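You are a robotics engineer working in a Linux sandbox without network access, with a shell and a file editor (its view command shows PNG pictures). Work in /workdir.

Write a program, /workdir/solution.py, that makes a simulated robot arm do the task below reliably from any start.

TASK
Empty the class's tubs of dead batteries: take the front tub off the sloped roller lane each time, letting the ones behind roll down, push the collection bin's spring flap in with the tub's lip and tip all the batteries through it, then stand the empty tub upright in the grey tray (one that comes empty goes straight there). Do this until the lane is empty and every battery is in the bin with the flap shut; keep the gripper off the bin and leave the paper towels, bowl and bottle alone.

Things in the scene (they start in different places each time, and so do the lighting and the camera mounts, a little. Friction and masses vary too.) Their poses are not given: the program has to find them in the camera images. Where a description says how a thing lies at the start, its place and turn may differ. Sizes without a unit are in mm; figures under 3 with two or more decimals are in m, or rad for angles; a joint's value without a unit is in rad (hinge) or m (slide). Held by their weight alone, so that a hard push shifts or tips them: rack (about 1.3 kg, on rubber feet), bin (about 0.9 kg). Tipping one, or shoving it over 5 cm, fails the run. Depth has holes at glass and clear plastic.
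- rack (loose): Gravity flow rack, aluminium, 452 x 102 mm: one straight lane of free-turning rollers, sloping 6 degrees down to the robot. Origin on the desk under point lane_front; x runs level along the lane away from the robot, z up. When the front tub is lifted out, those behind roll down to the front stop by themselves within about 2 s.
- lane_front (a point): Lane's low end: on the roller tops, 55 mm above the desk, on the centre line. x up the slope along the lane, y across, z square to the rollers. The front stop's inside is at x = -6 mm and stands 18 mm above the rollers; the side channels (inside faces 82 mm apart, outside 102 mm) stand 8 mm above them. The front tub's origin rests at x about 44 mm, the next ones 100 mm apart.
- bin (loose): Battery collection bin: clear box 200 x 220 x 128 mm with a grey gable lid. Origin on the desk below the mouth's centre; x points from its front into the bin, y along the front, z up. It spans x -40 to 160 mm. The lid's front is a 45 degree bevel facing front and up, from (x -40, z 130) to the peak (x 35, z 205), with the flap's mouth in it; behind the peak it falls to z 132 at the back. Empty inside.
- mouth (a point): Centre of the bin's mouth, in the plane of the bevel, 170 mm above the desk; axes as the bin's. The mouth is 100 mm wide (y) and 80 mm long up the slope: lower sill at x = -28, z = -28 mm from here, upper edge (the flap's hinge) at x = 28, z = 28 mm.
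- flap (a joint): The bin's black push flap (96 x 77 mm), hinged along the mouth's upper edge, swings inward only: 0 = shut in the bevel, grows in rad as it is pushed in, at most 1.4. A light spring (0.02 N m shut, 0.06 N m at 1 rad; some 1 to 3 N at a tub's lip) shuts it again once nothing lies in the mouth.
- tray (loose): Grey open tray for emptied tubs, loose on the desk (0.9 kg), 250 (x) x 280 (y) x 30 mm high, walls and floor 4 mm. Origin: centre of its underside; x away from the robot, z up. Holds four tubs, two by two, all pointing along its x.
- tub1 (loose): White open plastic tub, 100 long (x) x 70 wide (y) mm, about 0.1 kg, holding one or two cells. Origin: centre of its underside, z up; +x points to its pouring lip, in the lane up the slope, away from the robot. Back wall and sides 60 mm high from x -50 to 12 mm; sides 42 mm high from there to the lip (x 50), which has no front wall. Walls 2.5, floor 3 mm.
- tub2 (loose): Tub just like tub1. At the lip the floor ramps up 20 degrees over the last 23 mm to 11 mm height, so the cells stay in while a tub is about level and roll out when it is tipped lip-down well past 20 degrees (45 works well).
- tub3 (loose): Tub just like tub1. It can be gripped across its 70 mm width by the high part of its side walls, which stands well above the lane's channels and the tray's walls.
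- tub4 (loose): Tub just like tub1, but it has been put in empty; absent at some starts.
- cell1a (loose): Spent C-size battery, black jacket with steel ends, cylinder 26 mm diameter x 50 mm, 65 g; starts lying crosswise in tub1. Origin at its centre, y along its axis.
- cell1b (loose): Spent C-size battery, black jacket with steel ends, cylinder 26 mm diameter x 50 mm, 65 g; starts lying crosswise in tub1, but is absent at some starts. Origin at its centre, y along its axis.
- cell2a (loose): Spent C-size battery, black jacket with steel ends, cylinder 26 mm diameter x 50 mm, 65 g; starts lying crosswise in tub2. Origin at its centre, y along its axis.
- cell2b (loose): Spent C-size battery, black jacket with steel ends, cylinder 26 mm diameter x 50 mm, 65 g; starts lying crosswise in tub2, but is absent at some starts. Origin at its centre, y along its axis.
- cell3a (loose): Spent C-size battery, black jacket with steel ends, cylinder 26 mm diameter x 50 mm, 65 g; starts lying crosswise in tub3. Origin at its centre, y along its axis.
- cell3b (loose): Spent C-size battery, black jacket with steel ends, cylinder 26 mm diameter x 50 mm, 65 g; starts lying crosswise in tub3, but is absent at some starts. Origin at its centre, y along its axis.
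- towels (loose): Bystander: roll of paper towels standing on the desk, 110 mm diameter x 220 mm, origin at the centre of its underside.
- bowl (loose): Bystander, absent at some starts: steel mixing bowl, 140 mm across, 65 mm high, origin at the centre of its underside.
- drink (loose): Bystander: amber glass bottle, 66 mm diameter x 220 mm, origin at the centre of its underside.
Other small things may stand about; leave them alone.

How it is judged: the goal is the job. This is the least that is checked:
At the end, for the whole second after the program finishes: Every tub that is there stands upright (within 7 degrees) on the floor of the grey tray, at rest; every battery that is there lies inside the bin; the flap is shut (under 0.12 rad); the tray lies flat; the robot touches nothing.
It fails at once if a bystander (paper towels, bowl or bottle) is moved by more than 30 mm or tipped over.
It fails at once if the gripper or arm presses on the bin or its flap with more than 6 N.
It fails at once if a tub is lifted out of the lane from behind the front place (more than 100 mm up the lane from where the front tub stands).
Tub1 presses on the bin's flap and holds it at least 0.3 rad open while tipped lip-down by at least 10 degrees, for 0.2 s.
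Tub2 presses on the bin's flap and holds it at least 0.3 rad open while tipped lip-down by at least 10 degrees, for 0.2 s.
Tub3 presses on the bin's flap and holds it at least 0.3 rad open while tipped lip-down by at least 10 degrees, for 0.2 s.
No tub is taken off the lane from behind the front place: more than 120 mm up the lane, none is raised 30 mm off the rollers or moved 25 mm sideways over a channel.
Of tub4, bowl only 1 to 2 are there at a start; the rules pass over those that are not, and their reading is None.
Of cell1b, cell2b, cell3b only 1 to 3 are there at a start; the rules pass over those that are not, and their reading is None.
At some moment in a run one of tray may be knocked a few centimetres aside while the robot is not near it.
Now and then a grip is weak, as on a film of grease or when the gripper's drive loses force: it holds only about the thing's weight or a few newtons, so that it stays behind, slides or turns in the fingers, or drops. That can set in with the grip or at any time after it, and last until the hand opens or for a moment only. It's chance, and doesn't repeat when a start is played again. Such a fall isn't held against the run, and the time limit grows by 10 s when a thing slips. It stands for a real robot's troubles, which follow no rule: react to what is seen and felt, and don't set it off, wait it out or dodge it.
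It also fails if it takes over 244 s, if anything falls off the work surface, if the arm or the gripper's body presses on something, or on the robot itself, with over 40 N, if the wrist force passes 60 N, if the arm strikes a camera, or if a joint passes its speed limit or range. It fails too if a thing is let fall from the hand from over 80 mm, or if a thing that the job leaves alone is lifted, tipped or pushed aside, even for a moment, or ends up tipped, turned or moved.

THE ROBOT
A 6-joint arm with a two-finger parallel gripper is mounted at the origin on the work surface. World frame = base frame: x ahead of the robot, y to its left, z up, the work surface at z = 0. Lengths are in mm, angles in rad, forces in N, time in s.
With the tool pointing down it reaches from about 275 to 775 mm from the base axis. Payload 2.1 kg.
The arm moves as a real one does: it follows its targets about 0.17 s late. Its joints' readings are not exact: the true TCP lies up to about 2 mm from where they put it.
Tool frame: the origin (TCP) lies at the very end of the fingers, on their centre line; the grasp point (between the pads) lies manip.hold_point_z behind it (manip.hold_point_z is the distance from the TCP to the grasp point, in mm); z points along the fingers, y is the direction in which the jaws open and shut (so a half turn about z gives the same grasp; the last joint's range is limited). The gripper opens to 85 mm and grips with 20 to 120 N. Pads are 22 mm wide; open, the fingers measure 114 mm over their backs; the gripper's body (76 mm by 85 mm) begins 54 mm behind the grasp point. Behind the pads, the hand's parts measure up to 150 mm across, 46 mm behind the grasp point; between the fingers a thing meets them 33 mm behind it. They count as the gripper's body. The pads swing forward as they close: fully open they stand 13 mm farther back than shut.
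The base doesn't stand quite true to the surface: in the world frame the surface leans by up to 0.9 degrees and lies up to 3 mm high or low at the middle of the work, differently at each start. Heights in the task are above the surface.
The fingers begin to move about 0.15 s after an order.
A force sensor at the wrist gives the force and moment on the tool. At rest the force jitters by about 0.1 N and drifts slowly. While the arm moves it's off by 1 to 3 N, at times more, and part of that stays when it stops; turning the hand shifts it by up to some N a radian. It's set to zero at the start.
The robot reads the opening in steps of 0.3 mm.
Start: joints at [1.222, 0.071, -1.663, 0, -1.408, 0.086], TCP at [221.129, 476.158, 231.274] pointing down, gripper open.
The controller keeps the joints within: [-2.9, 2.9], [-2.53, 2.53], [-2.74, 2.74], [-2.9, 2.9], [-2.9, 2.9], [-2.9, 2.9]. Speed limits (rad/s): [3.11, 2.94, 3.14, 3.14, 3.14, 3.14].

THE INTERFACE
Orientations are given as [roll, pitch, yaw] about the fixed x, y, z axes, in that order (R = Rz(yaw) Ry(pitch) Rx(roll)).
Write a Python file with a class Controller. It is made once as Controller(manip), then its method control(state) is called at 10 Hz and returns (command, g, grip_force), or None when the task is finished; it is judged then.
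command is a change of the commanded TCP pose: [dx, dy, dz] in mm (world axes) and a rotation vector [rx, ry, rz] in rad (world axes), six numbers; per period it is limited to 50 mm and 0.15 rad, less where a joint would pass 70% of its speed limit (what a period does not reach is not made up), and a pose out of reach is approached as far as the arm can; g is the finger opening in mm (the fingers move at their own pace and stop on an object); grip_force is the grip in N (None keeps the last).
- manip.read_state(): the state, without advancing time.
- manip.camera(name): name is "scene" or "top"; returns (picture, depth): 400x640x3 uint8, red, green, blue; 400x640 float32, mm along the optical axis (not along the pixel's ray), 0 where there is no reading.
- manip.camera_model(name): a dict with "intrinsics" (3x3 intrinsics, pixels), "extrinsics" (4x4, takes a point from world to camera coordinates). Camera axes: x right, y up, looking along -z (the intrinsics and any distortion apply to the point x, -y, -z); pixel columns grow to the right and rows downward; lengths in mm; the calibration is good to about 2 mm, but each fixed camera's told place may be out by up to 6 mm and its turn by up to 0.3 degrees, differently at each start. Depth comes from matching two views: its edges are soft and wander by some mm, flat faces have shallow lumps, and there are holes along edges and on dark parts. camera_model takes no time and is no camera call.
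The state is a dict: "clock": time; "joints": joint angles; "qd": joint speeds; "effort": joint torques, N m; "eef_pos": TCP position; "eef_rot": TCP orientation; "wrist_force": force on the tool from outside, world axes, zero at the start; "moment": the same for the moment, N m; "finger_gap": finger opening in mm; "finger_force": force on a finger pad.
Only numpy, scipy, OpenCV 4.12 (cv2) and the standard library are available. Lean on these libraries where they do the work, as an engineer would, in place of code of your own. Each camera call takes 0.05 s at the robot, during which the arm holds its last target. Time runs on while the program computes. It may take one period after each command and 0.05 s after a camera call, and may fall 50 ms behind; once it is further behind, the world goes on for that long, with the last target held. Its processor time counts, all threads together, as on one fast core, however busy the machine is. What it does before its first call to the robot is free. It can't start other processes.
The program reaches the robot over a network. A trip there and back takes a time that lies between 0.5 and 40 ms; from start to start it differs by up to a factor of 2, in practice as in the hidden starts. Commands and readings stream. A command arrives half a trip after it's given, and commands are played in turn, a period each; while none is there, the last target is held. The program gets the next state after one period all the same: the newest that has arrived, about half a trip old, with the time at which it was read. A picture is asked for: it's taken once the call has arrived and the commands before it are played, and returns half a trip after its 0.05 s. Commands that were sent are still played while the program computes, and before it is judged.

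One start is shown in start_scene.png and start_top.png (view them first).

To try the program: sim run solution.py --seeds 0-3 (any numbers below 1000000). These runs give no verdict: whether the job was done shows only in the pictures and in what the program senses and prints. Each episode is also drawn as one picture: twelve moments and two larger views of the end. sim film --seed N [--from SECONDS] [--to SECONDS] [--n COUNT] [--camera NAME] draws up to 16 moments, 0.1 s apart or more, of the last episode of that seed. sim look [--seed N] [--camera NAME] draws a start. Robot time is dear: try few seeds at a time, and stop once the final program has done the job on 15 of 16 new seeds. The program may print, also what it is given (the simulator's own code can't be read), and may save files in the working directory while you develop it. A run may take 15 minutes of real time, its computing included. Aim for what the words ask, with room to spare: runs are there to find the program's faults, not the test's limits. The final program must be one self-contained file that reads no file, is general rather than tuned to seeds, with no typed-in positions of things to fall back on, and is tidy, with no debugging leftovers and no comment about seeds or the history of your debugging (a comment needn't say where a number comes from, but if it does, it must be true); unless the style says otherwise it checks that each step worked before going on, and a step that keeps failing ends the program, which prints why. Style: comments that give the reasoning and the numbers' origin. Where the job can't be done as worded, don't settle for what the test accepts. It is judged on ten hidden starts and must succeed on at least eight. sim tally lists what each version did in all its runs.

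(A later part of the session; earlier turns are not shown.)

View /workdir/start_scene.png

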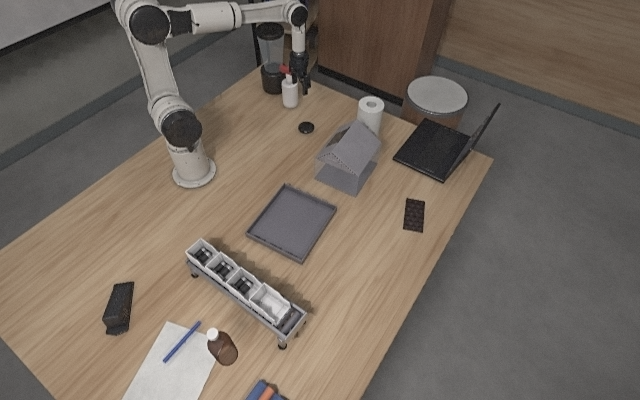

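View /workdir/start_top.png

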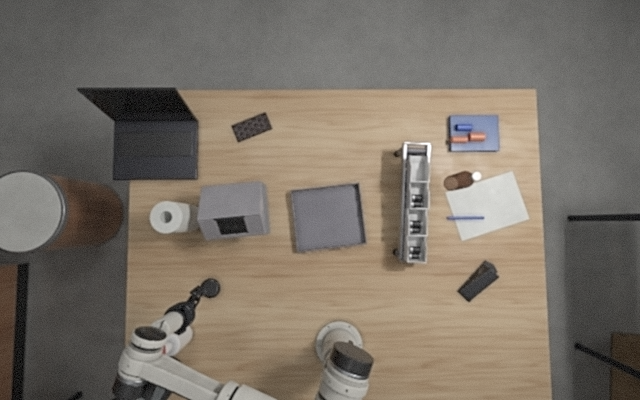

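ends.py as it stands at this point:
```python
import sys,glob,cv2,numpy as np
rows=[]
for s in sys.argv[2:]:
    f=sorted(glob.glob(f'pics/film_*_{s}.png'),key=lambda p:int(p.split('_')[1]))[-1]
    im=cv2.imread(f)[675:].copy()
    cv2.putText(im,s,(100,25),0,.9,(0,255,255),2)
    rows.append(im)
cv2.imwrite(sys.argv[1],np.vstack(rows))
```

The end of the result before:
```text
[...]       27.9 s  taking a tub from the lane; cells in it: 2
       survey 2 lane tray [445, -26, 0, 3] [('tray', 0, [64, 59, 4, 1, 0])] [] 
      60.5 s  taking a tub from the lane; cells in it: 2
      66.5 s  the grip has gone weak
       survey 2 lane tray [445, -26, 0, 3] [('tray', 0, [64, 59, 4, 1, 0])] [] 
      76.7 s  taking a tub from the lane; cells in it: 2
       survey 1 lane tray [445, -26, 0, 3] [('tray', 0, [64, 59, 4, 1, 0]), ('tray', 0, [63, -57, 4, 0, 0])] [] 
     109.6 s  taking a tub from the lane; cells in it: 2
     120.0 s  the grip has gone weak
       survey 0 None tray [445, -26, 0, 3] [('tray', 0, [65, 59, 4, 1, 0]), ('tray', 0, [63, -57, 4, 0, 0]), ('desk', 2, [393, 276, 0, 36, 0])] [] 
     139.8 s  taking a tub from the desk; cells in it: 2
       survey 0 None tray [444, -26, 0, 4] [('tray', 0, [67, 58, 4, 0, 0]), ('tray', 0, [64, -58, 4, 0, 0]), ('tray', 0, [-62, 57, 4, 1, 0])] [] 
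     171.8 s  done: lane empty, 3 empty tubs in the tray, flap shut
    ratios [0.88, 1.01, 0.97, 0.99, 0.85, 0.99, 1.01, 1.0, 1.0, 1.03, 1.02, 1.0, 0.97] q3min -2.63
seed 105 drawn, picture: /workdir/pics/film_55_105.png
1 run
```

```bash
cd /workdir && python3 - <<'E'
import pickle,glob
for f in glob.glob('/workdir/rec/*/log.pk'):
    try:L=pickle.load(open(f,'rb'))
    except Exception: continue
    g=[l['finger_gap'] for l in L];armed=False
    for i in range(1,len(L)):
        if g[i]>84: armed=True
        elif armed and g[i]<83 and abs(g[i]-g[i-1])<.2:
            armed=False
            if 20<g[i]<73 and L[i]['finger_force']<20: print(f,round(L[i]['clock']),g[i],round(L[i]['eef_pos'][2]),[round(l['finger_force']) for l in L[i:i+8]])
E
```

```bash
cd /workdir && sim run solution.py --seeds 200-203 2>&1; sim run solution.py --seeds 204-207 2>&1
```

```text
/workdir/rec/21/log.pk 25 70.01500000000001 78 [4, 4, 4, 4, 52, 52, 52, 52]
/workdir/rec/25/log.pk 62 70.01500000000001 16 [3, 3, 3, 3, 2, 3, 3, 3]
/workdir/rec/19/log.pk 71 55.275000000000006 108 [10, 10, 5, 0, 0, 0, 0, 0]
/workdir/rec/19/log.pk 85 55.275000000000006 87 [5, 5, 2, 0, 0, 0, 0, 0]
/workdir/rec/22/log.pk 62 47.905 271 [0, 0, 0, 0, 0, 0, 0, 0]
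/workdir/rec/22/log.pk 118 47.905 272 [0, 0, 0, 0, 0, 0, 0, 0]
/workdir/rec/18/log.pk 214 72.025 272 [0, 0, 0, 0, 0, 0, 0, 0]
```

```text
seed 200: ran (130.75 s, 5.97 s of it while the program computed)
  peaks (forces smoothed over 0.04 s; joint_speed as a share of its limit): {'wrist_N': 20.31, 'joint_speed': 0.5}
  printed:
      18.7 s  taking a tub from the lane; cells in it: 2
      49.8 s  taking a tub from the lane; cells in it: 2
      79.2 s  taking a tub from the lane; cells in it: 1
     108.8 s  taking a tub from the lane; cells in it: 0
     128.4 s  done: lane empty, 4 empty tubs in the tray, flap shut
seed 201: ran (131.77 s, 5.88 s of it while the program computed)
  peaks (forces smoothed over 0.04 s; joint_speed as a share of its limit): {'wrist_N': 20.2, 'joint_speed': 0.49}
  printed:
      18.5 s  taking a tub from the lane; cells in it: 2
      49.6 s  taking a tub from the lane; cells in it: 1
      79.2 s  taking a tub from the lane; cells in it: 1
     109.0 s  taking a tub from the lane; cells in it: 0
     129.4 s  done: lane empty, 4 empty tubs in the tray, flap shut
seed 202: ran (111.81 s, 4.98 s of it while the program computed)
  peaks (forces smoothed over 0.04 s; joint_speed as a share of its limit): {'wrist_N': 20.7, 'joint_speed': 0.49}
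  printed:
      18.9 s  taking a tub from the lane; cells in it: 2
      49.7 s  taking a tub from the lane; cells in it: 2
      80.0 s  taking a tub from the lane; cells in it: 2
     109.5 s  done: lane empty, 3 empty tubs in the tray, flap shut
seed 203: ran (112.64 s, 5.03 s of it while the program computed)
  peaks (forces smoothed over 0.04 s; joint_speed as a share of its limit): {'wrist_N': 20.18, 'joint_speed': 0.5}
  printed:
      18.7 s  taking a tub from the lane; cells in it: 1
      50.2 s  taking a tub from the lane; cells in it: 1
      80.1 s  taking a tub from the lane; cells in it: 2
     110.4 s  done: lane empty, 3 empty tubs in the tray, flap shut
seed 200 drawn, picture: /workdir/pics/film_59_200.png
seed 201 drawn, picture: /workdir/pics/film_59_201.png
seed 202 drawn, picture: /workdir/pics/film_59_202.png
seed 203 drawn, picture: /workdir/pics/film_59_203.png
4 run
seed 204: ran (112.48 s, 4.76 s of it while the program computed)
  peaks (forces smoothed over 0.04 s; joint_speed as a share of its limit): {'wrist_N': 19.96, 'joint_speed': 0.49}
  printed:
      18.2 s  taking a tub from the lane; cells in it: 2
      49.7 s  taking a tub from the lane; cells in it: 2
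      79.8 s  taking a tub from the lane; cells in it: 2
     110.2 s  done: lane empty, 3 empty tubs in the tray, flap shut
seed 205: ran (141.61 s, 6.5 s of it while the program computed)
  peaks (forces smoothed over 0.04 s; joint_speed as a share of its limit): {'wrist_N': 19.38, 'joint_speed': 0.49}
  printed:
      18.3 s  taking a tub from the lane; cells in it: 1
      48.7 s  taking a tub from the lane; cells in it: 1
      78.3 s  taking a tub from the lane; cells in it: 2
     107.4 s  taking a tub from the lane; cells in it: 0
     113.2 s  the fingers closed to 70 mm with 5 N
     115.9 s  taking a tub from the lane; cells in it: 0
     139.3 s  done: lane empty, 4 empty tubs in the tray, flap shut
seed 206: ran (124.96 s, 5.98 s of it while the program computed)
  peaks (forces smoothed over 0.04 s; joint_speed as a share of its limit): {'wrist_N': 25.26, 'joint_speed': 0.51}
  printed:
      17.4 s  taking a tub from the lane; cells in it: 2
      47.3 s  taking a tub from the lane; cells in it: 2
      77.0 s  taking a tub from the lane; cells in it: 1
     105.7 s  taking a tub from the lane; cells in it: 0
     122.6 s  done: lane empty, 4 empty tubs in the tray, flap shut
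seed 207: ran (132.48 s, 5.77 s of it while the program computed)
  peaks (forces smoothed over 0.04 s; joint_speed as a share of its limit): {'wrist_N': 19.94, 'joint_speed': 0.5}
  printed:
      20.9 s  taking a tub from the lane; cells in it: 1
      52.1 s  taking a tub from the lane; cells in it: 1
      82.8 s  taking a tub from the lane; cells in it: 2
     113.0 s  taking a tub from the lane; cells in it: 0
     130.1 s  done: lane empty, 4 empty tubs in the tray, flap shut
seed 204 drawn, picture: /workdir/pics/film_63_204.png
seed 205 drawn, picture: /workdir/pics/film_63_205.png
seed 206 drawn, picture: /workdir/pics/film_63_206.png
seed 207 drawn, picture: /workdir/pics/film_63_207.png
4 run
```

```bash
cd /workdir && sim run solution.py --seeds 208-211 2>&1; sim run solution.py --seeds 212-215 2>&1; for i in 0 1 2 3; do python3 ends.py e$i.png $((200+4*i)) $((201+4*i)) $((202+4*i)) $((203+4*i)); done; md5sum solution.py; sim tally | tail -30
```

View /workdir/e0.png

View /workdir/e1.png

View /workdir/e2.png

View /workdir/e3.png

```text
seed 208: ran (110.4 s, 6.05 s of it while the program computed)
  peaks (forces smoothed over 0.04 s; joint_speed as a share of its limit): {'wrist_N': 18.62, 'joint_speed': 0.5}
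  printed:
      19.7 s  taking a tub from the lane; cells in it: 2
      50.7 s  taking a tub from the lane; cells in it: 2
      79.6 s  taking a tub from the lane; cells in it: 2
     106.8 s  done: lane empty, 3 empty tubs in the tray, flap shut
seed 209: ran (132.86 s, 7.4 s of it while the program computed)
  peaks (forces smoothed over 0.04 s; joint_speed as a share of its limit): {'wrist_N': 23.46, 'joint_speed': 0.5}
  printed:
      19.7 s  taking a tub from the lane; cells in it: 2
      51.4 s  taking a tub from the lane; cells in it: 2
      84.1 s  taking a tub from the lane; cells in it: 2
     114.4 s  taking a tub from the lane; cells in it: 0
     130.6 s  done: lane empty, 4 empty tubs in the tray, flap shut
seed 210: ran (114.49 s, 4.62 s of it while the program computed)
  peaks (forces smoothed over 0.04 s; joint_speed as a share of its limit): {'wrist_N': 21.98, 'joint_speed': 0.51}
  printed:
      19.9 s  taking a tub from the lane; cells in it: 2
      51.2 s  taking a tub from the lane; cells in it: 2
      81.9 s  taking a tub from the lane; cells in it: 2
     112.2 s  done: lane empty, 3 empty tubs in the tray, flap shut
seed 211: ran (163.27 s, 7.19 s of it while the program computed)
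  peaks (forces smoothed over 0.04 s; joint_speed as a share of its limit): {'wrist_N': 17.7, 'joint_speed': 0.49}
  printed:
      20.1 s  taking a tub from the lane; cells in it: 2
      48.8 s  taking a tub from the tray; cells in it: 1
      84.8 s  taking a tub from the lane; cells in it: 2
     112.9 s  taking a tub from the lane; cells in it: 1
     141.6 s  taking a tub from the lane; cells in it: 0
     161.0 s  done: lane empty, 4 empty tubs in the tray, flap shut
seed 208 drawn, picture: /workdir/pics/film_67_208.png
seed 209 drawn, picture: /workdir/pics/film_67_209.png
seed 210 drawn, picture: /workdir/pics/film_67_210.png
seed 211 drawn, picture: /workdir/pics/film_67_211.png
4 run
seed 212: ran (110.81 s, 4.83 s of it while the program computed)
  peaks (forces smoothed over 0.04 s; joint_speed as a share of its limit): {'wrist_N': 18.59, 'joint_speed': 0.5}
  printed:
      18.3 s  taking a tub from the lane; cells in it: 2
      49.4 s  taking a tub from the lane; cells in it: 2
      79.5 s  taking a tub from the lane; cells in it: 1
     108.6 s  done: lane empty, 3 empty tubs in the tray, flap shut
seed 213: ran (108.98 s, 4.79 s of it while the program computed)
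  peaks (forces smoothed over 0.04 s; joint_speed as a share of its limit): {'wrist_N': 25.58, 'joint_speed': 0.49}
  printed:
      18.9 s  taking a tub from the lane; cells in it: 2
      48.5 s  taking a tub from the lane; cells in it: 2
      77.7 s  taking a tub from the lane; cells in it: 2
     106.7 s  done: lane empty, 3 empty tubs in the tray, flap shut
seed 214: ran (130.22 s, 5.81 s of it while the program computed)
  peaks (forces smoothed over 0.04 s; joint_speed as a share of its limit): {'wrist_N': 24.62, 'joint_speed': 0.5}
  printed:
      18.4 s  taking a tub from the lane; cells in it: 2
      50.0 s  taking a tub from the lane; cells in it: 2
      80.2 s  taking a tub from the lane; cells in it: 2
     110.0 s  taking a tub from the lane; cells in it: 0
     127.9 s  done: lane empty, 4 empty tubs in the tray, flap shut
seed 215: ran (130.22 s, 5.83 s of it while the program computed)
  peaks (forces smoothed over 0.04 s; joint_speed as a share of its limit): {'wrist_N': 21.93, 'joint_speed': 0.49}
  printed:
      18.9 s  taking a tub from the lane; cells in it: 1
      50.5 s  taking a tub from the lane; cells in it: 2
      79.2 s  taking a tub from the lane; cells in it: 2
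     107.9 s  taking a tub from the lane; cells in it: 0
     128.0 s  done: lane empty, 4 empty tubs in the tray, flap shut
seed 212 drawn, picture: /workdir/pics/film_71_212.png
seed 213 drawn, picture: /workdir/pics/film_71_213.png
seed 214 drawn, picture: /workdir/pics/film_71_214.png
seed 215 drawn, picture: /workdir/pics/film_71_215.png
4 run
48d2212b65afc08fa3bb229fc81ce566  solution.py
versions 1-18: 32 runs
version 19, fc.py: 1 runs, on seeds 15; peak wrist force 22 N, highest fall 81 mm, largest shift of a thing to be left alone 0 mm
version 20, fb.py: 1 runs, on seeds 14; peak wrist force 26 N, highest fall 89 mm, largest shift of a thing to be left alone 0 mm
version 21, fa.py: 1 runs, on seeds 13; peak wrist force 61 N, highest fall 74 mm, largest shift of a thing to be left alone 0 mm
version 22, fa.py: 1 runs, on seeds 13; peak wrist force 25 N, highest fall 57 mm, largest shift of a thing to be left alone 0 mm
version 23, solution.py: 3 runs, on seeds 100-102; peak wrist force 28 N, highest fall 89 mm, largest shift of a thing to be left alone 0 mm
version 24, solution.py: 11 runs, on seeds 103-113; peak wrist force 47 N, highest fall 94 mm, largest shift of a thing to be left alone 21 mm
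version 25, fa.py: 1 runs, on seeds 13; peak wrist force 25 N, highest fall 90 mm, largest shift of a thing to be left alone 0 mm
version 26, d112.py: 1 runs, on seeds 112; peak wrist force 25 N, highest fall 81 mm, largest shift of a thing to be left alone 0 mm
version 27, fa.py: 1 runs, on seeds 112; peak wrist force 25 N, highest fall 88 mm, largest shift of a thing to be left alone 0 mm
version 28, fb.py: 1 runs, on seeds 107; peak wrist force 19 N, highest fall 68 mm, largest shift of a thing to be left alone 0 mm
version 29, fa.py: 1 runs, on seeds 105; peak wrist force 23 N, highest fall 96 mm, largest shift of a thing to be left alone 0 mm
version 30, solution.py as it stands: 16 runs, on seeds 200-215; peak wrist force 26 N, highest fall 98 mm, largest shift of a thing to be left alone 0 mm
```

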